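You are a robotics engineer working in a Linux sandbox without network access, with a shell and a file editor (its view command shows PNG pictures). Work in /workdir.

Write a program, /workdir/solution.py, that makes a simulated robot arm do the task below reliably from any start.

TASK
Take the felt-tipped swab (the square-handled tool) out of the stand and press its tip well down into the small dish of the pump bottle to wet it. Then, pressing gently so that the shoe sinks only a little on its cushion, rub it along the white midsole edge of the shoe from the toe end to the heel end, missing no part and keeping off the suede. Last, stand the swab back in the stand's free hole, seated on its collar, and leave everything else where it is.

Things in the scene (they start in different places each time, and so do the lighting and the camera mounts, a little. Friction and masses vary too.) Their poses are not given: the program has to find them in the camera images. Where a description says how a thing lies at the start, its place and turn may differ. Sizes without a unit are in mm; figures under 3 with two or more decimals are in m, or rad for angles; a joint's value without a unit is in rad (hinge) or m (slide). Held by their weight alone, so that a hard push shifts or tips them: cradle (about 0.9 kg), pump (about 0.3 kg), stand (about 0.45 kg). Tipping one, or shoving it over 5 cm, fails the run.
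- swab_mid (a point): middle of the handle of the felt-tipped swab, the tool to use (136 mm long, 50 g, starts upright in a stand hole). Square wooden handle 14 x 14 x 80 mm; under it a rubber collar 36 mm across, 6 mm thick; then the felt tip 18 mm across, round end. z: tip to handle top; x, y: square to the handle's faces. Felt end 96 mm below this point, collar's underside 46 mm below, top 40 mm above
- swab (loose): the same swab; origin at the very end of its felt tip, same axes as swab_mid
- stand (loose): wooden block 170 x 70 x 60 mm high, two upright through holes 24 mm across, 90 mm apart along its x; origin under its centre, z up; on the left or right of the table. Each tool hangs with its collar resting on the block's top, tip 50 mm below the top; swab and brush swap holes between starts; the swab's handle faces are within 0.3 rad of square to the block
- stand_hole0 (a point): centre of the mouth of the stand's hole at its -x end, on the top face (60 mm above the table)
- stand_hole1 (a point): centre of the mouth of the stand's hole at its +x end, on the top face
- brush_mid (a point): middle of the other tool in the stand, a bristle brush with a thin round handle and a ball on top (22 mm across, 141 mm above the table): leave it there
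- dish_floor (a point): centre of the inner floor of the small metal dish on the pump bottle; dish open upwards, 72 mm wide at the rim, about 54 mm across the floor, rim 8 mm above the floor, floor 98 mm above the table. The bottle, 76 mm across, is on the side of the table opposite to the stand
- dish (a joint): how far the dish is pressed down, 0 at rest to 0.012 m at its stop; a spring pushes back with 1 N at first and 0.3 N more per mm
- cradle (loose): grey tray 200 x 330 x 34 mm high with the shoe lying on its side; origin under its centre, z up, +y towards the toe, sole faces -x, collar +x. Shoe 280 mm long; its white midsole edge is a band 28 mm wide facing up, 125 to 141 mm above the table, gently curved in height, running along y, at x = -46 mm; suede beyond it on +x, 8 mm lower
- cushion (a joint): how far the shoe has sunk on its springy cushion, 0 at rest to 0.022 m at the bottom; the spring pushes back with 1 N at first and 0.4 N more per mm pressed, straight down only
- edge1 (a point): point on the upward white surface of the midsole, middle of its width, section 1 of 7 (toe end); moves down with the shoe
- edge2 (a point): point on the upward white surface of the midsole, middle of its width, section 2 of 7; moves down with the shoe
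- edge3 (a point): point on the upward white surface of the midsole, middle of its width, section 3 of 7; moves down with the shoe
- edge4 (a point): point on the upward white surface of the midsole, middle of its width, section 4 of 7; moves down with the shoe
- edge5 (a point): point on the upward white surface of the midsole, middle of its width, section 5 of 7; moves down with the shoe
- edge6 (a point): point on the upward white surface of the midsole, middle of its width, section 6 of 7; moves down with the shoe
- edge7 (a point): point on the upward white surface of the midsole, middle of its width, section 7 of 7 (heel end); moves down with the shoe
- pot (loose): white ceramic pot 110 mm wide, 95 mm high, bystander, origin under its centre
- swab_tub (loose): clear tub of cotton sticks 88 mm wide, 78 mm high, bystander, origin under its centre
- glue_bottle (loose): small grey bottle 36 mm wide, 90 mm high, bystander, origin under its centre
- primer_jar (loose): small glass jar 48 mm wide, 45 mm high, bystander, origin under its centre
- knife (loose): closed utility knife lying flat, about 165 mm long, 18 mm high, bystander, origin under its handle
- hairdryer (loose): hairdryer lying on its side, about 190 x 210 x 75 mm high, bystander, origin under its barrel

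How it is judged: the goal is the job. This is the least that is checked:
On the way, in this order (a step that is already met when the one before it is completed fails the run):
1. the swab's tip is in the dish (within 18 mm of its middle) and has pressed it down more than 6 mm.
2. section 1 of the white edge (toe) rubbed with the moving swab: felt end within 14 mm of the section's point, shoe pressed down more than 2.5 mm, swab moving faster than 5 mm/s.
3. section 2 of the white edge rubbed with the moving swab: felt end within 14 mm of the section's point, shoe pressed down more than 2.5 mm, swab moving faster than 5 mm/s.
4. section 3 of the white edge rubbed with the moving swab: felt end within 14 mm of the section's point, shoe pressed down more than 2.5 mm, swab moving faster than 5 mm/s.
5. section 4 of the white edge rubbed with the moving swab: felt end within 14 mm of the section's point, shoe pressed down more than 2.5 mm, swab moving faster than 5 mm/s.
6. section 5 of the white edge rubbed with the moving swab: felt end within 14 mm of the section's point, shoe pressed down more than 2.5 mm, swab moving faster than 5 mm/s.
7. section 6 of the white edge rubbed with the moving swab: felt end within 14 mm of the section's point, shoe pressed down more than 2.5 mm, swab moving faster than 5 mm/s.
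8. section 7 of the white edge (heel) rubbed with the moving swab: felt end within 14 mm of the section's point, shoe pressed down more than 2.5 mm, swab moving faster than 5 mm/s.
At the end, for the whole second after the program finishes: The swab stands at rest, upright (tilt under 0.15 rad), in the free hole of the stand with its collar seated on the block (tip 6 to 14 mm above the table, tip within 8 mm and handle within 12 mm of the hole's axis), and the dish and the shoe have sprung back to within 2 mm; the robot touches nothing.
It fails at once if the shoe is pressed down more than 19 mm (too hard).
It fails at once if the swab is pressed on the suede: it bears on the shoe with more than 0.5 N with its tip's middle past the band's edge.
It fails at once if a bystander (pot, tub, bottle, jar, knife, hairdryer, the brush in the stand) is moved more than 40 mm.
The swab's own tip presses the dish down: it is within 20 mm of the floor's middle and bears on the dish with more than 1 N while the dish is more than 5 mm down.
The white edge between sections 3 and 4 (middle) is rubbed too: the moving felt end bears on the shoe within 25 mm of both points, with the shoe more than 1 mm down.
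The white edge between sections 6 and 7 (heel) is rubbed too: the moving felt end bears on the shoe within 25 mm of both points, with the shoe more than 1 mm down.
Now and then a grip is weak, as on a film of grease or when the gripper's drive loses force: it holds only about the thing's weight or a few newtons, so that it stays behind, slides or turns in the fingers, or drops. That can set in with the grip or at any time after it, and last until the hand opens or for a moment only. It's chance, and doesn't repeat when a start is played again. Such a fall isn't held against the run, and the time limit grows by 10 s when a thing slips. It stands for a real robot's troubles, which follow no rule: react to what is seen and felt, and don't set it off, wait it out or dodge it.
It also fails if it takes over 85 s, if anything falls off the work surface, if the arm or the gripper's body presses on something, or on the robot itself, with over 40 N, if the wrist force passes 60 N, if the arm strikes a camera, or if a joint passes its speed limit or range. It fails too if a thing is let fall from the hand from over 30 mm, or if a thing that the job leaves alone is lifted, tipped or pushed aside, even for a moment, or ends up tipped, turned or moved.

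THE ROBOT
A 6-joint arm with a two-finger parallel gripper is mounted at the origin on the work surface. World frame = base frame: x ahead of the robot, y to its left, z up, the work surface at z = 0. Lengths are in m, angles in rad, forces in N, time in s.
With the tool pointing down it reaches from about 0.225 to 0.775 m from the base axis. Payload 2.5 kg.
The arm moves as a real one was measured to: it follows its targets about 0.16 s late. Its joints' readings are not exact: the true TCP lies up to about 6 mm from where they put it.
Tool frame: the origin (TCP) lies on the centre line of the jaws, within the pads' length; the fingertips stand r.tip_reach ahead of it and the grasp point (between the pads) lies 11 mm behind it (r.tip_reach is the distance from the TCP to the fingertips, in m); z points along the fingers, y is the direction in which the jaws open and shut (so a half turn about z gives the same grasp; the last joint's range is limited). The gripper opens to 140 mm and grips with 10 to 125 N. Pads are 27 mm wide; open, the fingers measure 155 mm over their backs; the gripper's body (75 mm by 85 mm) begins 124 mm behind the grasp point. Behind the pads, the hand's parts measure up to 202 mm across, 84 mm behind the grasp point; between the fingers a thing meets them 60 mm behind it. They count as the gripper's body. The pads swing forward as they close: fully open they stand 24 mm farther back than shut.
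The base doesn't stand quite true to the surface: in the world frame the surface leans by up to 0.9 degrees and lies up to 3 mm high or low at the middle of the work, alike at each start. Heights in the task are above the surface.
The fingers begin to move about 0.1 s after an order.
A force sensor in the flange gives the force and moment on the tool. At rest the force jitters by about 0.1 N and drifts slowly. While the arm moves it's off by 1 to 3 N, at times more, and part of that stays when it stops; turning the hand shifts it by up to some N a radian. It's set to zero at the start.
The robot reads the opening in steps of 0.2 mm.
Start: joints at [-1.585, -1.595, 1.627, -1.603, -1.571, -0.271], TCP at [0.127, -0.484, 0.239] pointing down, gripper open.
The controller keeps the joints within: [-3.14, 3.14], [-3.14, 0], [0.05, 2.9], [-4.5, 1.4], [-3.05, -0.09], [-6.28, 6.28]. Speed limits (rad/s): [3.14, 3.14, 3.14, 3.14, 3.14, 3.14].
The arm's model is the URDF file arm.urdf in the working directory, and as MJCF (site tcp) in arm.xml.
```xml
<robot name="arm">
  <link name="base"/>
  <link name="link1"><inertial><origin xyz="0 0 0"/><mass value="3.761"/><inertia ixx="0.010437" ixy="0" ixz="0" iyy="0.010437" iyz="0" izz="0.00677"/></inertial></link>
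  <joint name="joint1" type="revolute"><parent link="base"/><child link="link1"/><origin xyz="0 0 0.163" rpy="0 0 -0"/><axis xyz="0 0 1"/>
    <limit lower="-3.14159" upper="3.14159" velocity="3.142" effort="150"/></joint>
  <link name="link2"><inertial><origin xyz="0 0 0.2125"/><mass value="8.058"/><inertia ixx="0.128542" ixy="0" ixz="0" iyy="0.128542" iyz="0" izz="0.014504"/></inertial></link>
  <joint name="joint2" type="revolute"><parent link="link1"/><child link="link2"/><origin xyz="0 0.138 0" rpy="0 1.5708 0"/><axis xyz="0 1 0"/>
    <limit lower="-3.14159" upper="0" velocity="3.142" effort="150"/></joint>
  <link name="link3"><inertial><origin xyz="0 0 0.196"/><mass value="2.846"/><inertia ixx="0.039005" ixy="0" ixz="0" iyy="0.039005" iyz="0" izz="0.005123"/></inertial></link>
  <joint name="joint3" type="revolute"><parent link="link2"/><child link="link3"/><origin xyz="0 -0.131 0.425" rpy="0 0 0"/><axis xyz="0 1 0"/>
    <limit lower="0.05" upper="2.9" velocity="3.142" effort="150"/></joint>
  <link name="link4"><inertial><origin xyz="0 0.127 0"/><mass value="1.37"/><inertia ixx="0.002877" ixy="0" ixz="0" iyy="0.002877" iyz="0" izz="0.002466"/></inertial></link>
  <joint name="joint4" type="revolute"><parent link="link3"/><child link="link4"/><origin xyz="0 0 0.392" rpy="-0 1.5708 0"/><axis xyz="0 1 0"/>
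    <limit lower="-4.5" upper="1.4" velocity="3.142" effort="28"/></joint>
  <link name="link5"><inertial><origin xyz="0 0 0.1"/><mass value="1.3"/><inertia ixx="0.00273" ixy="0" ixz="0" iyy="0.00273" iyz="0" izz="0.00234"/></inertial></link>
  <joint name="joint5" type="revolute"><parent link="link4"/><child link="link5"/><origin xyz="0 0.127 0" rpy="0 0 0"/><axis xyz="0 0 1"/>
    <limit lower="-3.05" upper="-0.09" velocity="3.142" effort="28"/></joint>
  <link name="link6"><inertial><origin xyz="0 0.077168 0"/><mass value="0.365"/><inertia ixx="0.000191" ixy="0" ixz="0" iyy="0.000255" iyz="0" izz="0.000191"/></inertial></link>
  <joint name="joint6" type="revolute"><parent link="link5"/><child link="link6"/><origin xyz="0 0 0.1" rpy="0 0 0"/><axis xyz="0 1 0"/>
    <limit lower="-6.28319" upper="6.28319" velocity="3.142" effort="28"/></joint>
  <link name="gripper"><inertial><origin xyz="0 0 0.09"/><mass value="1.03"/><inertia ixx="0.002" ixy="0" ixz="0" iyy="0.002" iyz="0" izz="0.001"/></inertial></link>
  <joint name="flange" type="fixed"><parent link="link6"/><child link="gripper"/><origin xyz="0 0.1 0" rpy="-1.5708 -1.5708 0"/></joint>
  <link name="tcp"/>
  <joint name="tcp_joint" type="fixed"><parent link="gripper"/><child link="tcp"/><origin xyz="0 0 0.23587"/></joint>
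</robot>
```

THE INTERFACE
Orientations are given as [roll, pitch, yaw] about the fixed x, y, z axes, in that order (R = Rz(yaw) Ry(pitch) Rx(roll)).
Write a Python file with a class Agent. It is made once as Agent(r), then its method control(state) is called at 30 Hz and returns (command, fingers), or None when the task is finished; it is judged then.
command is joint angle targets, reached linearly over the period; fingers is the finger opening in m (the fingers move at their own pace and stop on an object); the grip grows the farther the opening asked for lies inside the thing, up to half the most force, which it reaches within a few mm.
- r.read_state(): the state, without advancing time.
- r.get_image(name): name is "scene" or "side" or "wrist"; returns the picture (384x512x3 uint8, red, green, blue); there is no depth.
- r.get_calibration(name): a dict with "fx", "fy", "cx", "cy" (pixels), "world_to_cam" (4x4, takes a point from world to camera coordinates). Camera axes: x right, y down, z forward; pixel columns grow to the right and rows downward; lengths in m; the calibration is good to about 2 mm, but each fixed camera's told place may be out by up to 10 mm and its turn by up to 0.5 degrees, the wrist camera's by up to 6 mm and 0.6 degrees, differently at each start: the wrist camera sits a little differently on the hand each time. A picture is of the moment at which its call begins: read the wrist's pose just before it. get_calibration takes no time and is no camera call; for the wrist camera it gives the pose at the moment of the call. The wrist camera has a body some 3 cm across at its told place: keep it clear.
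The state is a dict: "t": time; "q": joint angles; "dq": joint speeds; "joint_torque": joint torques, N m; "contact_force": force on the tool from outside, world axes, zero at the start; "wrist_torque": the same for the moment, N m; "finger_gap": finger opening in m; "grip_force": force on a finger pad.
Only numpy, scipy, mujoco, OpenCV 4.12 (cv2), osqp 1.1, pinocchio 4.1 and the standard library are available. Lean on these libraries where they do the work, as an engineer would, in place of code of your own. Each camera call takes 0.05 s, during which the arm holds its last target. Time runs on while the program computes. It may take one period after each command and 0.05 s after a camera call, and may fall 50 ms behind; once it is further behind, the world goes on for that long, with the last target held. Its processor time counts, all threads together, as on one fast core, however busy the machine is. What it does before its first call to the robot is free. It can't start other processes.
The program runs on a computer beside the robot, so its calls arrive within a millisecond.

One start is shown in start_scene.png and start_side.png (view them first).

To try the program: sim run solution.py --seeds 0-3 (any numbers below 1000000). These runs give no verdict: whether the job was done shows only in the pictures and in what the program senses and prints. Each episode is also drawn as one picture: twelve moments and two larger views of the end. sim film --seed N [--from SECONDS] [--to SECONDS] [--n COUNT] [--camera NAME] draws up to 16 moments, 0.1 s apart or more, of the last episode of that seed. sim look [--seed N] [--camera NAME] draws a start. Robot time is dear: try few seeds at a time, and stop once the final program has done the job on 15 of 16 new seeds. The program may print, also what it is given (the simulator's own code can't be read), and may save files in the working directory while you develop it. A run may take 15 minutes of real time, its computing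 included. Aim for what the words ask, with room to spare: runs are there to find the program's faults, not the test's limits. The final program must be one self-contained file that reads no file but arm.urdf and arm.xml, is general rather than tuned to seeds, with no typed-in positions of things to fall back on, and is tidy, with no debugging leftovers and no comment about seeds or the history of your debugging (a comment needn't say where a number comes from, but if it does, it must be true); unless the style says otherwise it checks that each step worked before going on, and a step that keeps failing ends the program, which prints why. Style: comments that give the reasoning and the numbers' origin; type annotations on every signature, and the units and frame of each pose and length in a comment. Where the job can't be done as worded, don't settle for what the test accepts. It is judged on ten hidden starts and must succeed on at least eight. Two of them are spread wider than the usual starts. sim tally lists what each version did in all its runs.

```bash
cd /workdir; ls -la; cat arm.xml; sim --help; nproc; python -V
```

View /workdir/start_scene.png

View /workdir/start_side.png

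```text
total 604
drwxr-xr-x  3 agent agent   4096 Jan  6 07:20 .
drwxr-xr-x 23 root  root    4096 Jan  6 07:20 ..
-rw-r--r--  1 agent agent   2854 Jan  1  1970 arm.urdf
-rw-r--r--  1 agent agent   1910 Jan  1  1970 arm.xml
drwxr-xr-x  2 agent agent   4096 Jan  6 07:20 pics
-rw-r--r--  1 agent agent 308893 Jan  1  1970 start_scene.png
-rw-r--r--  1 agent agent 284312 Jan  1  1970 start_side.png
<mujoco model="arm">
  <compiler angle="radian" eulerseq="XYZ"/>
  <worldbody>
    <body name="link1" pos="0 0 0.163" euler="0 0 -0">
      <joint name="joint1" axis="0 0 1" range="-3.14159 3.14159" armature="2.92"/>
      <inertial pos="0 0 0" mass="3.761" fullinertia="0.010437 0.010437 0.00677 0 0 0"/>
      <body name="link2" pos="0 0.138 0" euler="0 1.5708 0">
        <joint name="joint2" axis="0 1 0" range="-3.14159 0" armature="2.93"/>
        <inertial pos="0 0 0.2125" mass="8.058" fullinertia="0.128542 0.128542 0.014504 0 0 0"/>
        <body name="link3" pos="0 -0.131 0.425" euler="0 0 0">
          <joint name="joint3" axis="0 1 0" range="0.05 2.9" armature="2.59"/>
          <inertial pos="0 0 0.196" mass="2.846" fullinertia="0.039005 0.039005 0.005123 0 0 0"/>
          <body name="link4" pos="0 0 0.392" euler="-0 1.5708 0">
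            <joint name="joint4" axis="0 1 0" range="-4.5 1.4" armature="0.304"/>
            <inertial pos="0 0.127 0" mass="1.37" fullinertia="0.002877 0.002877 0.002466 0 0 0"/>
            <body name="link5" pos="0 0.127 0" euler="0 0 0">
              <joint name="joint5" axis="0 0 1" range="-3.05 -0.09" armature="0.299"/>
              <inertial pos="0 0 0.1" mass="1.3" fullinertia="0.00273 0.00273 0.00234 0 0 0"/>
              <body name="link6" pos="0 0 0.1" euler="0 0 0">
                <joint name="joint6" axis="0 1 0" range="-6.28319 6.28319" armature="0.292"/>
                <inertial pos="0 0.077168 0" mass="0.365" fullinertia="0.000191 0.000255 0.000191 0 0 0"/>
                <body name="gripper" pos="0 0.1 0" euler="-1.5708 -1.5708 0">
                  <inertial pos="0 0 0.090" mass="1.03" diaginertia="0.002 0.002 0.001"/>
                  <site name="tcp" pos="0 0 0.23587"/>
                </body>
              </body>
            </body>
          </body>
        </body>
      </body>
    </body>
  </worldbody>
</mujoco>usage: sim [-h] {run,look,film,tally} ...

positional arguments:
  {run,look,film,tally}

options:
  -h, --help            show this help message and exit
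4
Python 3.13.15
```

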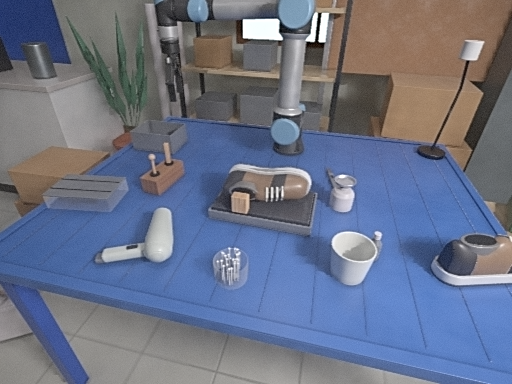

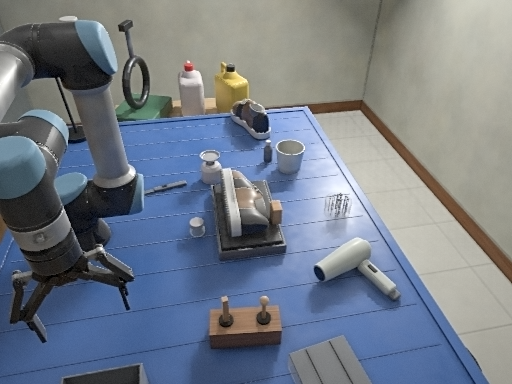

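```bash
cd /workdir; sim run --help; sim look --help; sim film --help; ls pics; for s in 0 1 2 3 4 5; do sim look --seed $s; done; ls pics
```

```text
usage: sim run [-h] [--seeds SEEDS] [--film] program

positional arguments:
  program

options:
  -h, --help     show this help message and exit
  --seeds SEEDS
  --film
usage: sim look [-h] [--seed SEED] [--camera CAMERA]

options:
  -h, --help       show this help message and exit
  --seed SEED
  --camera CAMERA
usage: sim film [-h] [--seed SEED] [--from START] [--to STOP] [--n N]
                [--camera CAMERA]

options:
  -h, --help       show this help message and exit
  --seed SEED
  --from START
  --to STOP
  --n N
  --camera CAMERA
picture: /workdir/pics/look_1.png
picture: /workdir/pics/look_2.png
picture: /workdir/pics/look_3.png
picture: /workdir/pics/look_4.png
picture: /workdir/pics/look_5.png
picture: /workdir/pics/look_6.png
look_1.png
look_2.png
look_3.png
look_4.png
look_5.png
look_6.png
```

```bash
cd /workdir; python -c "
import cv2,numpy as np
I=[cv2.imread(f'pics/look_{i}.png') for i in range(1,7)]
print(I[0].shape)
cv2.imwrite('m.png',np.vstack([np.hstack(I[:3]),np.hstack(I[3:])]))"
```

View /workdir/m.png

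```text
(384, 512, 3)
```

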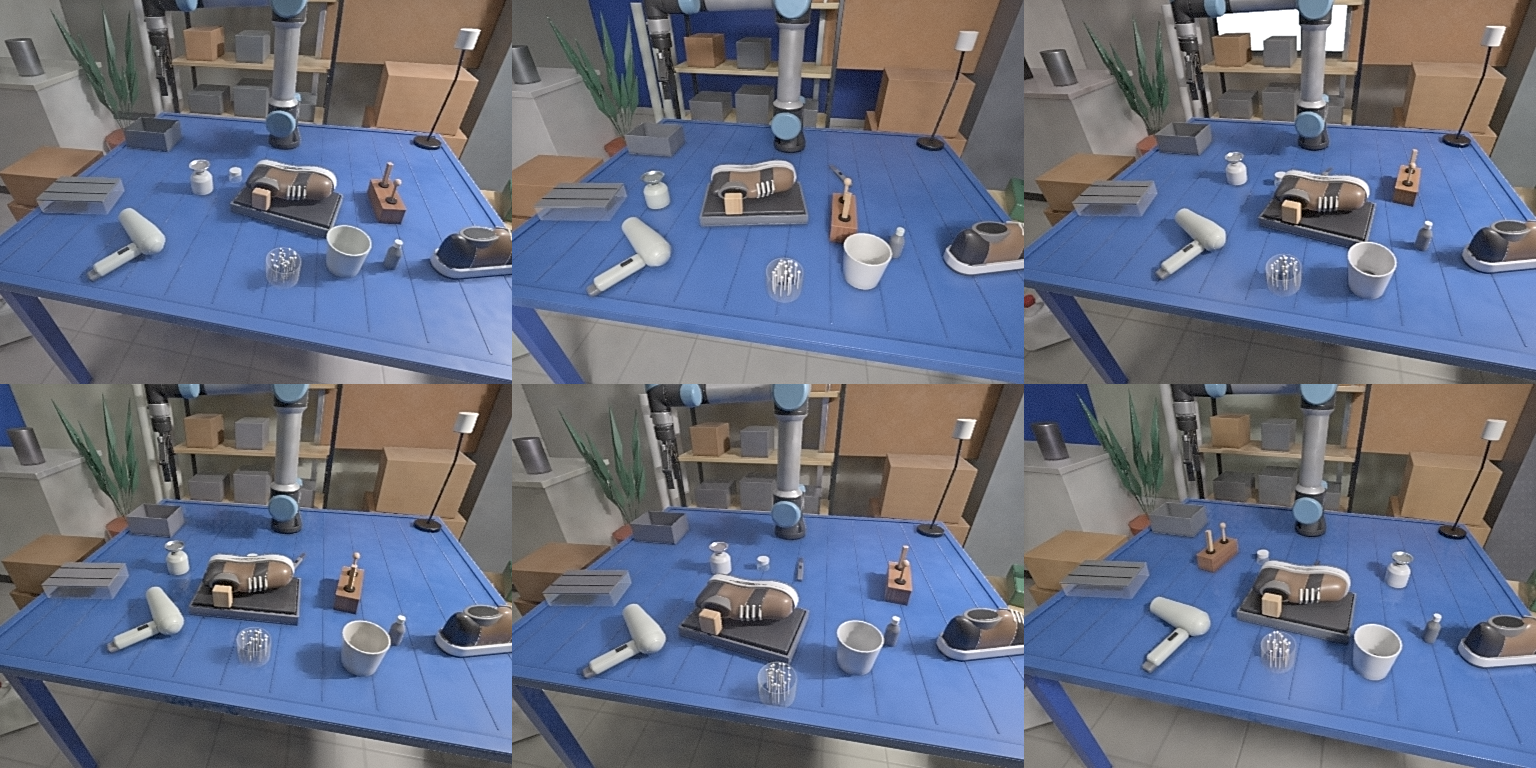

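```bash
cd /workdir; mkdir -p d; cat > probe0.py <<'E'
import numpy as np, cv2, mujoco
np.set_printoptions(precision=4,suppress=True)
class Agent:
    def __init__(s,r):
        s.r=r
        m=mujoco.MjModel.from_xml_path('arm.xml');d=mujoco.MjData(m)
        st=r.read_state();print(st, r.tip_reach, dir(r))
        d.qpos[:]=st['q'];mujoco.mj_kinematics(m,d)
        T=np.eye(4);T[:3,:3]=d.site_xmat[0].reshape(3,3);T[:3,3]=d.site_xpos[0];print(T)
        for n in ['scene','side','wrist']:
            c=r.get_calibration(n);print(n,c);W=np.linalg.inv(np.array(c['world_to_cam']));print(W)
            cv2.imwrite(f'd/p_{n}.png',r.get_image(n)[...,::-1])
        print(np.linalg.inv(T)@W)
    def control(s,st): return None
E
sim run probe0.py --seeds 0
```

View /workdir/d/p_wrist.png

```text
seed 0: ran (1.45 s)
  peaks (forces smoothed over 0.04 s; joint_speed as a share of its limit): {'wrist_N': 0.02, 'joint_speed': 0.0}
  printed:
    {'t': 0.0, 'q': array([-1.5853, -1.5945,  1.6272, -1.6035, -1.5708, -0.2713]), 'dq': array([ 0.0003, -0.0005, -0.0018,  0.0004, -0.0018,  0.0004]), 'joint_torque': array([ -0.1386, -22.8866, -23.6684,  -2.6666,  -0.0255,   0.0186]), 'contact_force': array([0., 0., 0.]), 'wrist_torque': array([-0.    , -0.0005,  0.0003]), 'grip_force': 0.0, 'finger_gap': 0.140058} 0.008 ['Unreachable', '__class__', '__delattr__', '__dict__', '__dir__', '__doc__', '__eq__', '__format__', '__ge__', '__getattribute__', '__getstate__', '__gt__', '__hash__', '__init__', '__init_subclass__', '__le__', '__lt__', '__module__', '__ne__', '__new__', '__reduce__', '__reduce_ex__', '__repr__', '__setattr__', '__sizeof__', '__str__', '__subclasshook__', '__weakref__', 'get_calibration', 'get_image', 'read_state', 'tip_reach']
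    [[ 0.254  -0.9672 -0.      0.127 ]
     [-0.9672 -0.254   0.     -0.4836]
     [-0.      0.     -1.      0.2392]
     [ 0.      0.      0.      1.    ]]
    scene {'fx': 298.713394954776, 'fy': 298.713394954776, 'cx': 256.769461519078, 'cy': 192.5332612629234, 'world_to_cam': array([[-0.1931,  0.9812,  0.0034,  0.1255],
           [ 0.5687,  0.1147, -0.8145, -0.2312],
           [-0.7996, -0.1553, -0.5801,  1.4215],
           [ 0.    ,  0.    ,  0.    ,  1.    ]])}
    [[-0.1931  0.5687 -0.7996  1.2923]
     [ 0.9812  0.1147 -0.1553  0.1242]
     [ 0.0034 -0.8145 -0.5801  0.6359]
     [ 0.      0.      0.      1.    ]]
    side {'fx': 393.42297262622185, 'fy': 393.42297262622185, 'cx': 258.28388842942786, 'cy': 194.4391517432475, 'world_to_cam': array([[ 0.9709, -0.2388,  0.0154, -0.562 ],
           [-0.1348, -0.5989, -0.7894,  0.139 ],
           [ 0.1977,  0.7644, -0.6137,  1.2208],
           [ 0.    ,  0.    ,  0.    ,  1.    ]])}
    [[ 0.9709 -0.1348  0.1977  0.323 ]
     [-0.2388 -0.5989  0.7644 -0.9841]
     [ 0.0154 -0.7894 -0.6137  0.8675]
     [ 0.      0.      0.      1.    ]]
    wrist {'fx': 417.85860841794545, 'fy': 417.85860841794545, 'cx': 257.3730488907175, 'cy': 192.18107170959402, 'world_to_cam': array([[-0.9672, -0.2541, -0.0016, -0.0091],
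           [-0.247 ,  0.9388,  0.2402,  0.4552],
           [-0.0595,  0.2327, -0.9707,  0.5805],
           [ 0.    ,  0.    ,  0.    ,  1.    ]])}
    [[-0.9672 -0.247  -0.0595  0.1382]
     [-0.2541  0.9388  0.2327 -0.5647]
     [-0.0016  0.2402 -0.9707  0.4542]
     [ 0.      0.      0.      1.    ]]
    [[ 0.0001 -0.9707 -0.2402  0.0813]
     [ 1.      0.0004 -0.0015  0.0098]
     [ 0.0016 -0.2402  0.9707 -0.215 ]
     [ 0.      0.      0.      1.    ]]
1 run
```

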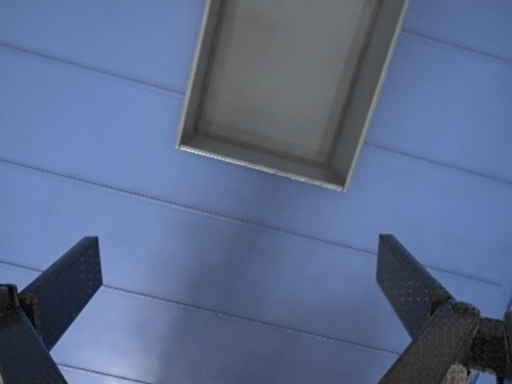

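```bash
cd /workdir; cat > base.py <<'E'
import numpy as np, cv2, mujoco, pickle, time, os
from scipy.spatial.transform import Rotation as Rot
np.set_printoptions(precision=4,suppress=True,linewidth=160)
DT=1/30
def down(yaw): return Rot.from_euler('xyz',[np.pi,0,yaw]).as_matrix()
class Base:
    def __init__(s,r):
        s.r=r
        s.m=mujoco.MjModel.from_xml_path('arm.xml');s.d=mujoco.MjData(s.m)
        s.st=r.read_state(); s.q=np.array(s.st['q']); s.f=0.14; s.shots=[]; s.log=[]
        s.g=s.run()
    def fk(s,q):
        s.d.qpos[:]=q;mujoco.mj_kinematics(s.m,s.d)
        return s.d.site_xpos[0].copy(), s.d.site_xmat[0].reshape(3,3).copy()
    def ik(s,p,R,q):
        q=q.copy();J=np.zeros((6,6))
        for i in range(30):
            p0,R0=s.fk(q);mujoco.mj_comPos(s.m,s.d);mujoco.mj_jacSite(s.m,s.d,J[:3],J[3:],0)
            e=np.r_[p-p0,Rot.from_matrix(R@R0.T).as_rotvec()]
            if np.abs(e).max()<1e-6:break
            dq=np.linalg.solve(J.T@J+1e-6*np.eye(6),J.T@e);q+=dq*min(1,0.4/np.abs(dq).max())
        return q
    def movej(s,p,R,T):
        q0=s.q.copy();q1=s.ik(np.array(p),R,q0);n=int(T/DT)
        for i in range(1,n+1):
            u=i/n;s.q=q0+(q1-q0)*(u**3*(10-15*u+6*u*u));yield
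    def movel(s,p,R,T):
        p0,R0=s.fk(s.q);n=int(T/DT);w=Rot.from_matrix(R@R0.T).as_rotvec()
        for i in range(1,n+1):
            u=i/n;u=u**3*(10-15*u+6*u*u);s.q=s.ik(p0+(np.array(p)-p0)*u,Rot.from_rotvec(w*u).as_matrix()@R0,s.q);yield
    def wait(s,T):
        for i in range(int(T/DT)):yield
    def shot(s,n,tag=''):
        st=s.r.read_state();c=s.r.get_calibration(n);im=s.r.get_image(n)
        p,R=s.fk(st['q']);T=np.eye(4);T[:3,:3]=R;T[:3,3]=p
        s.shots.append(dict(name=n,tag=tag,cal=c,im=im,st=st,T=T));return s.shots[-1]
    def control(s,st):
        s.st=st;s.log.append((st,s.q.copy(),s.f))
        try: next(s.g)
        except StopIteration:
            k=s.r.get_calibration('scene')['fx']
            pickle.dump((s.shots,s.log),open(f'd/{s.NAME}_{k:.3f}.pkl','wb'));print('saved',f'{k:.3f}');return None
        return s.q,s.f
E
cat base.py > probe1.py; cat >> probe1.py <<'E'
class Agent(Base):
    NAME='ov'
    def run(s):
        s.shot('scene');s.shot('side');s.shot('wrist')
        for p,T in [((0.50,-0.2,0.38),2),((0.50,0,0.38),1),((0.50,0.2,0.38),1)]:
            yield from s.movej(p,down(0),T); yield from s.wait(0.5)
            h=s.shot('wrist');print((np.linalg.inv(h['T'])@np.linalg.inv(h['cal']['world_to_cam']))[:3].ravel())
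E
sim run probe1.py --seeds 0-3; ls d pics
```

```text
seed 0: ran (7.1 s)
  peaks (forces smoothed over 0.04 s; joint_speed as a share of its limit): {'wrist_N': 1.43, 'joint_speed': 0.28}
  printed:
    [ 0.0001 -0.9707 -0.2402  0.0813  1.      0.0005 -0.0015  0.0098  0.0016 -0.2402  0.9707 -0.215 ]
    [ 0.0001 -0.9707 -0.2402  0.0813  1.      0.0005 -0.0015  0.0098  0.0016 -0.2402  0.9707 -0.215 ]
    [ 0.0001 -0.9707 -0.2402  0.0813  1.      0.0004 -0.0015  0.0098  0.0016 -0.2402  0.9707 -0.215 ]
    saved 298.713
seed 1: ran (7.1 s)
  peaks (forces smoothed over 0.04 s; joint_speed as a share of its limit): {'wrist_N': 1.43, 'joint_speed': 0.28}
  printed:
    [ 0.0001 -0.9707 -0.2402  0.0813  1.      0.0005 -0.0015  0.0098  0.0016 -0.2402  0.9707 -0.215 ]
    [ 0.0001 -0.9707 -0.2402  0.0813  1.      0.0004 -0.0015  0.0098  0.0016 -0.2402  0.9707 -0.215 ]
    [ 0.     -0.9707 -0.2402  0.0813  1.      0.0004 -0.0015  0.0098  0.0016 -0.2402  0.9707 -0.215 ]
    saved 298.713
seed 2: ran (7.1 s)
  peaks (forces smoothed over 0.04 s; joint_speed as a share of its limit): {'wrist_N': 1.43, 'joint_speed': 0.28}
  printed:
    [ 0.0001 -0.9707 -0.2402  0.0813  1.      0.0004 -0.0015  0.0098  0.0016 -0.2402  0.9707 -0.215 ]
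    [ 0.     -0.9707 -0.2402  0.0813  1.      0.0004 -0.0015  0.0098  0.0016 -0.2402  0.9707 -0.215 ]
    [ 0.0001 -0.9707 -0.2402  0.0812  1.      0.0005 -0.0015  0.0098  0.0016 -0.2402  0.9707 -0.215 ]
    saved 298.713
seed 3: ran (7.1 s)
  peaks (forces smoothed over 0.04 s; joint_speed as a share of its limit): {'wrist_N': 1.43, 'joint_speed': 0.28}
  printed:
    [ 0.0001 -0.9707 -0.2402  0.0813  1.      0.0004 -0.0015  0.0098  0.0016 -0.2402  0.9707 -0.215 ]
    [ 0.0001 -0.9707 -0.2402  0.0813  1.      0.0005 -0.0015  0.0098  0.0016 -0.2402  0.9707 -0.215 ]
    [ 0.0001 -0.9707 -0.2402  0.0813  1.      0.0005 -0.0015  0.0098  0.0016 -0.2402  0.9707 -0.215 ]
    saved 298.713
seed 0 drawn, picture: /workdir/pics/film_5_0.png
seed 1 drawn, picture: /workdir/pics/film_5_1.png
seed 2 drawn, picture: /workdir/pics/film_5_2.png
seed 3 drawn, picture: /workdir/pics/film_5_3.png
4 run
d:
ov_298.713.pkl
p_scene.png
p_side.png
p_wrist.png

pics:
film_5_0.png
film_5_1.png
film_5_2.png
film_5_3.png
look_1.png
look_2.png
look_3.png
look_4.png
look_5.png
look_6.png
```

```bash
cd /workdir; sed -i "s/k=s.r.get_calibration('scene')\['fx'\]/k=s.r.get_calibration('scene')['world_to_cam'][2][3]*1000/" base.py probe1.py; python -c "
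import pickle,cv2,numpy as np
S,L=pickle.load(open('d/ov_298.713.pkl','rb'))
I=[s['im'][...,::-1] for s in S]
cv2.imwrite('m.png',np.vstack([np.hstack(I[:3]),np.hstack(I[3:])]))
print([s['cal']['fx'] for s in S], S[0]['cal'])"
```

View /workdir/m.png

```text
[298.713394954776, 393.42297262622185, 417.85860841794545, 417.85860841794545, 417.85860841794545, 417.85860841794545] {'fx': 298.713394954776, 'fy': 298.713394954776, 'cx': 256.769461519078, 'cy': 192.5332612629234, 'world_to_cam': array([[-0.20118602,  0.97928329, -0.02298734,  0.14712507],
       [ 0.56385363,  0.09658602, -0.82020743, -0.24501901],
       [-0.80099517, -0.17797577, -0.5716042 ,  1.42665774],
       [ 0.        ,  0.        ,  0.        ,  1.        ]])}
```

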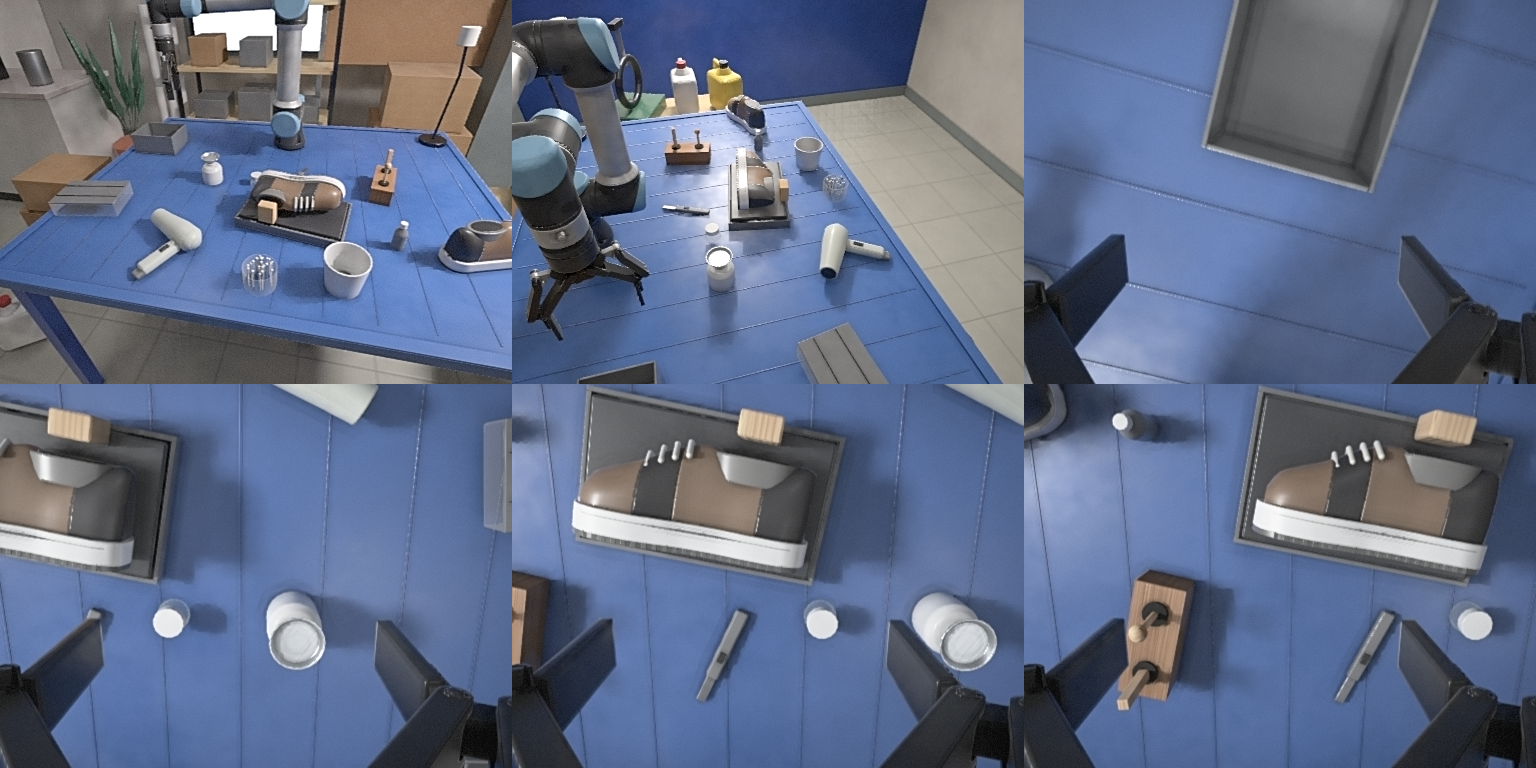

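```bash
cd /workdir; python -c "
import pickle,cv2,numpy as np
S,L=pickle.load(open('d/ov_298.713.pkl','rb'))
I=[s['im'][...,::-1] for s in S]
z=lambda i,x,y,w,h,k:cv2.resize(I[i][y:y+h,x:x+w],None,fx=k,fy=k,interpolation=cv2.INTER_CUBIC)
cv2.imwrite('m.png',np.vstack([np.hstack([z(4,40,0,320,200,3),z(5,60,150,160,200,3)]),np.hstack([z(0,180,130,240,120,4),z(3,240,190,120,120,4)])]))
for i,x,y in [(5,125,260),(5,150,195),(5,132,230),(4,200,110),(4,110,95),(4,250,45),(4,200,145),(4,200,158),(3,297,255),(3,295,215),(4,300,260),(4,130,40),(0,382,197),(0,212,176),(1,175,157)]: print(i,x,y,S[i]['im'][y,x])
"
```

View /workdir/m.png

```text
5 125 260 [164 131 109]
5 150 195 [65 55 51]
5 132 230 [95 85 76]
4 200 110 [139 122 109]
4 110 95 [132 115 100]
4 250 45 [207 182 152]
4 200 145 [212 210 209]
4 200 158 [220 221 222]
3 297 255 [212 216 219]
3 295 215 [132 141 161]
4 300 260 [ 89 111 158]
4 130 40 [95 96 98]
0 382 197 [81 62 54]
0 212 176 [178 178 188]
1 175 157 [78 57 45]
```

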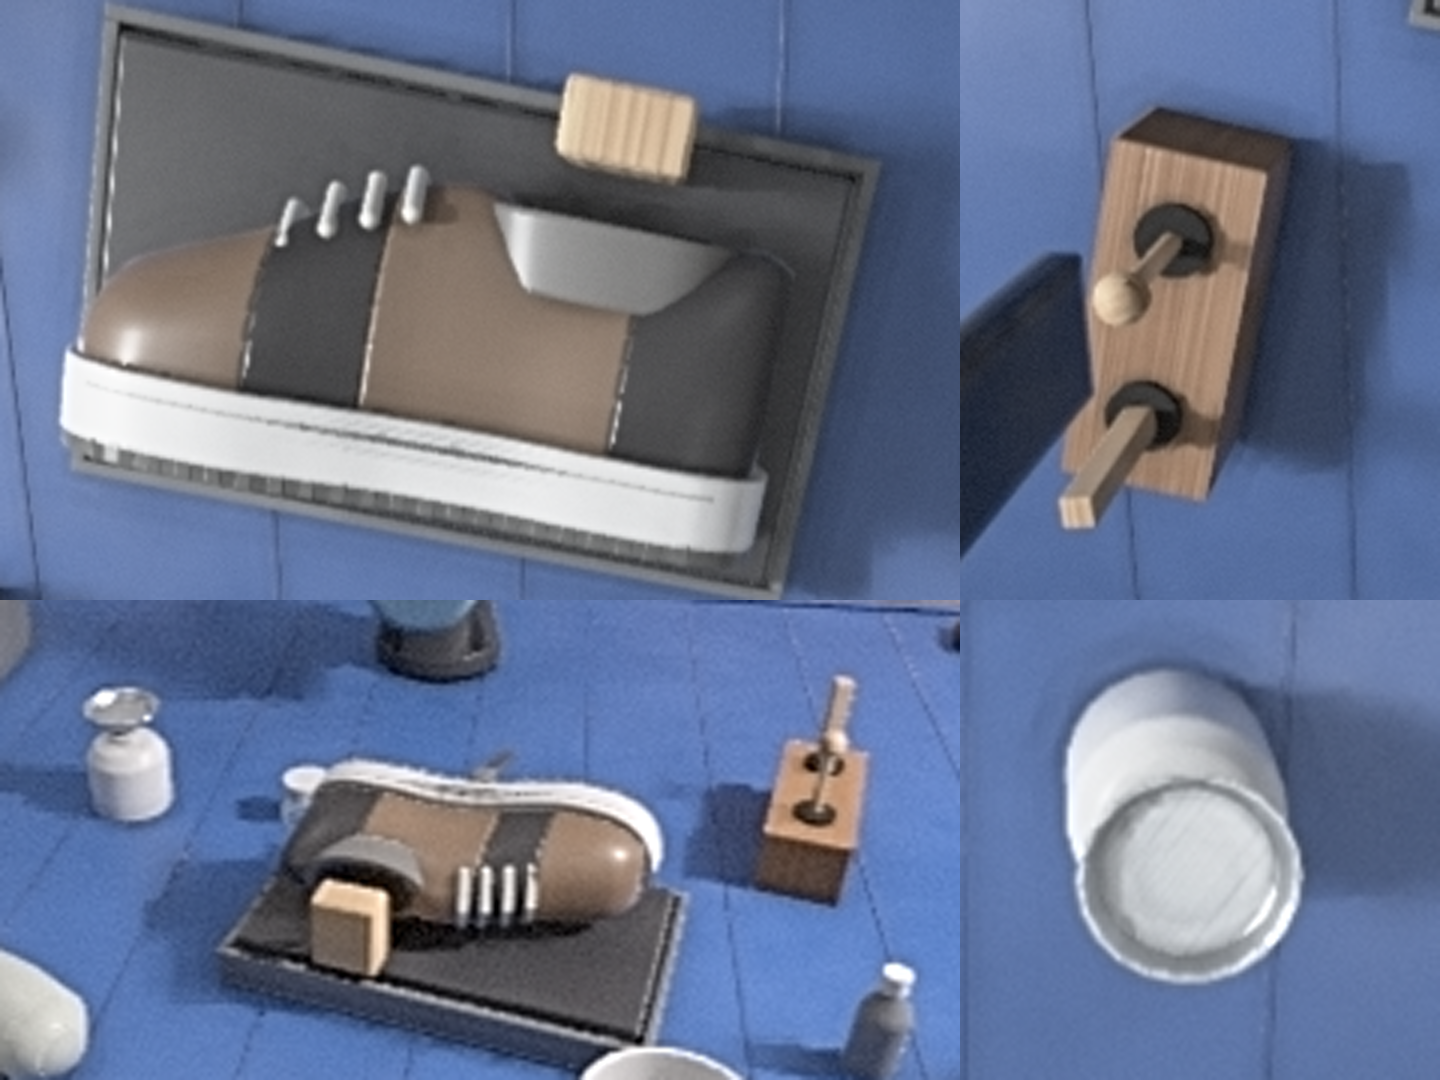

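```bash
cd /workdir; cat > coarse.py <<'E'
CELL=0.004
GX,GY=np.meshgrid(np.arange(0.2,0.84,CELL),np.arange(-0.56,0.56,CELL),indexing='ij')
FREE=np.ones((384,512),np.float32)
cv2.fillPoly(FREE,[np.array([(0,265),(75,220),(120,220),(120,300),(75,355),(95,384),(0,384)]),np.array([(360,220),(410,220),(512,295),(512,384),(360,384),(385,345),(360,300)])],0)
def feats(im):
    f=cv2.GaussianBlur(im.astype(np.float32),(0,0),0.8)
    h=(f[...,0]-f[...,2])/(f[...,0]+f[...,2]+10)
    ramp=lambda v,a,b:np.clip((v-a)/(b-a),0,1)
    blue=ramp(-h,0.06,0.15);warm=ramp(h,0.03,0.09)
    return dict(blue=blue,warm=warm,white=ramp(f.min(2),110,160)*(1-blue)*(1-warm),dark=ramp(f.max(2),120,80)*(1-blue))
def proj(cal,P):
    W=np.array(cal['world_to_cam']);c=P@W[:3,:3].T+W[:3,3]
    return np.stack([cal['fx']*c[...,0]/c[...,2]+cal['cx'],cal['fy']*c[...,1]/c[...,2]+cal['cy']],-1)
def plane(views,name,z):
    num=0;den=1e-3
    for v in views:
        if 'F' not in v:v['F']=feats(v['im'])
        uv=proj(v['cal'],np.stack([GX,GY,np.full_like(GX,z)],-1)).astype(np.float32)
        w=cv2.remap(FREE if v['name']=='wrist' else np.full_like(FREE,0.3),uv,None,cv2.INTER_LINEAR)
        num=num+w*cv2.remap(v['F'][name],uv,None,cv2.INTER_LINEAR);den=den+w
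    return (num/den).astype(np.float32)
def match(views,layers,yaws):
    maps=[plane(views,n,z) for n,z,w,f in layers]
    k=np.arange(-42,43)*CELL;kx,ky=np.meshgrid(k,k,indexing='ij');best=(-9,)
    tot=np.full(GX.shape,-9.)
    for a in yaws:
        x=np.cos(a)*kx+np.sin(a)*ky;y=-np.sin(a)*kx+np.cos(a)*ky;S=0
        for M,(n,z,w,f) in zip(maps,layers):
            K=f(x,y).astype(np.float32);S=S+w*cv2.filter2D(M,-1,K/K.sum(),borderType=cv2.BORDER_CONSTANT)
        i=np.unravel_index(S.argmax(),S.shape);tot=np.maximum(tot,S)
        if S[i]>best[0]:best=(S[i],GX[i],GY[i],a)
    sec=tot[np.hypot(GX-best[1],GY-best[2])>0.1].max()
    return np.array(best+(sec,))
box=lambda x,y,a,b:(abs(x)<a)&(abs(y)<b)
STAND=[('warm',.06,.5,lambda x,y:box(x,y,.085,.035)),('blue',.06,.35,lambda x,y:box(x,y,.11,.06)&~box(x,y,.088,.038)),('dark',.066,.15,lambda x,y:np.hypot(abs(x)-.045,y)<.017)]
PUMP=[('blue',.106,-.5,lambda x,y:np.hypot(x,y)<.036),('blue',.106,.5,lambda x,y:abs(np.hypot(x,y)-.048)<.008),('white',.04,.5,lambda x,y:np.hypot(x,y)<.034)]
BAND=[('white',.133,.7,lambda x,y:box(x,y,.014,.135)),('white',.133,-.7,lambda x,y:box(x,y,.03,.16)&~box(x,y,.018,.145)),('warm',.125,.3,lambda x,y:box(x-.04,y,.02,.12))]
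def coarse(views):
    return match(views,STAND,np.arange(-1.6,1.6,.1)),match(views,PUMP,[0]),match(views,BAND,np.arange(-3.1,3.15,.1))
E
cat base.py coarse.py > t.py; cat >> t.py <<'E'
S,L=pickle.load(open('d/ov_298.713.pkl','rb'))
for V in (S[:2],S[3:],S[:2]+S[3:]):
    t=time.time();print(coarse(V),time.time()-t)
E
python t.py
```

```text
(array([ 0.6896,  0.36  ,  0.372 , -0.2   ,  0.5094]), array([ 0.6677,  0.388 , -0.24  ,  0.    ,  0.5895]), array([ 0.5022,  0.524 ,  0.096 , -0.1   ,  0.3232])) 0.8398556709289551
(array([0.6771, 0.36  , 0.352 , 0.    , 0.4643]), array([ 0.8663,  0.376 , -0.256 ,  0.    ,  0.526 ]), array([ 0.7681,  0.512 ,  0.088 , -0.2   ,  0.4737])) 0.841637372970581
(array([ 0.7584,  0.36  ,  0.368 , -0.2   ,  0.4917]), array([ 0.7582,  0.376 , -0.256 ,  0.    ,  0.5769]), array([ 0.6836,  0.512 ,  0.088 , -0.2   ,  0.4121])) 0.8009073734283447
```

```bash
cd /workdir; rm d/ov*; cat base.py coarse.py > probe2.py; cat >> probe2.py <<'E'
class Agent(Base):
    NAME='cu'
    def run(s):
        s.shot('scene');s.shot('side')
        for p,T in [((0.48,-0.28,0.38),1.6),((0.48,0,0.38),1),((0.48,0.28,0.38),1)]:
            yield from s.movej(p,down(0),T); yield from s.wait(0.3)
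            s.shot('wrist','ov')
        st,pu,ba=coarse(s.shots);print(st,pu,ba)
        s.shots[0]['coarse']=(st,pu,ba)
        for v in s.shots:v.pop('F')
        yield from s.movel((pu[1],pu[2],.236),down(0),1.8); yield from s.wait(.5); s.shot('wrist','pump')
        c=np.array([ba[1],ba[2],.265]);a=ba[3]
        yield from s.movel(c,down(a),1.3); yield from s.wait(.5); s.shot('wrist','band')
        e=np.array([np.cos(a),np.sin(a),0])
        yield from s.movel(c+e*.13-[0,0,.03],down(a)@Rot.from_euler('y',-.5).as_matrix(),1.3); yield from s.wait(.5); s.shot('wrist','bandobl')
        a=st[3]
        yield from s.movel((st[1],st[2],.23),down(a),1.5)
        for d,T in [(-1.5,1.2),(1.5,2.2),(0,1.2)]:
            yield from s.movel((st[1],st[2],.19),down(a+d),T); yield from s.wait(.5); s.shot('wrist','stand')
E
sim run probe2.py --seeds 0-5 | grep -v drawn;  python -c "
import pickle,cv2,numpy as np,glob
R=[]
for f in sorted(glob.glob('d/cu_*')):
  S,L=pickle.load(open(f,'rb'));print(f)
  R.append(np.hstack([s['im'][...,::-1] for s in S[5:]]))
cv2.imwrite('m.png',cv2.resize(np.vstack(R),None,fx=.62,fy=.62,interpolation=cv2.INTER_AREA))"
```

View /workdir/m.png

```text
seed 0: ran (20.67 s, 0.82 s of it while the program computed)
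  peaks (forces smoothed over 0.04 s; joint_speed as a share of its limit): {'wrist_N': 2.06, 'joint_speed': 0.8}
  printed:
    [0.8043 0.428  0.388  0.1    0.4819] [ 0.8332  0.448  -0.244   0.      0.662 ] [ 0.7449  0.444   0.084  -0.2     0.4479]
    saved 1421.491
seed 1: ran (20.64 s, 0.79 s of it while the program computed)
  peaks (forces smoothed over 0.04 s; joint_speed as a share of its limit): {'wrist_N': 2.06, 'joint_speed': 0.8}
  printed:
    [0.8012 0.552  0.22   0.     0.4934] [ 0.7959  0.532  -0.388   0.      0.6929] [ 0.7269  0.452  -0.068   0.2     0.4434]
    saved 1407.734
seed 2: ran (20.63 s, 0.78 s of it while the program computed)
  peaks (forces smoothed over 0.04 s; joint_speed as a share of its limit): {'wrist_N': 2.06, 'joint_speed': 0.8}
  printed:
    [ 0.7884  0.36    0.368  -0.2     0.4965] [ 0.7494  0.376  -0.256   0.      0.5895] [ 0.6789  0.512   0.092  -0.2     0.4106]
    saved 1426.658
seed 3: stopped at 12.24 s: the force at the wrist passed 60 N (12.24 s, 0.77 s of it while the program computed)
  peaks (forces smoothed over 0.04 s; joint_speed as a share of its limit): {'wrist_N': 62.7, 'joint_speed': 0.92}
  printed:
    [ 0.7833  0.496   0.256  -0.2     0.4848] [ 0.7736  0.444  -0.356   0.      0.6252] [ 0.7486  0.524  -0.052   0.      0.4613]
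seed 4: ran (20.61 s, 0.76 s of it while the program computed)
  peaks (forces smoothed over 0.04 s; joint_speed as a share of its limit): {'wrist_N': 8.17, 'joint_speed': 1.01}
  printed:
    [ 0.7608  0.404   0.416  -0.2     0.4685] [ 0.7285  0.38   -0.224   0.      0.6628] [ 0.6802  0.628  -0.036  -0.2     0.4636]
    saved 1437.510
seed 5: ran (20.59 s, 0.74 s of it while the program computed)
  peaks (forces smoothed over 0.04 s; joint_speed as a share of its limit): {'wrist_N': 2.97, 'joint_speed': 0.97}
  printed:
    [ 0.8069  0.364  -0.316  -0.2     0.4912] [0.684  0.368  0.352  0.     0.5503] [ 0.7201  0.548   0.04   -0.1     0.4346]
    saved 1420.733
6 run
d/cu_1407.734.pkl
d/cu_1420.733.pkl
d/cu_1421.491.pkl
d/cu_1426.658.pkl
d/cu_1437.510.pkl
```

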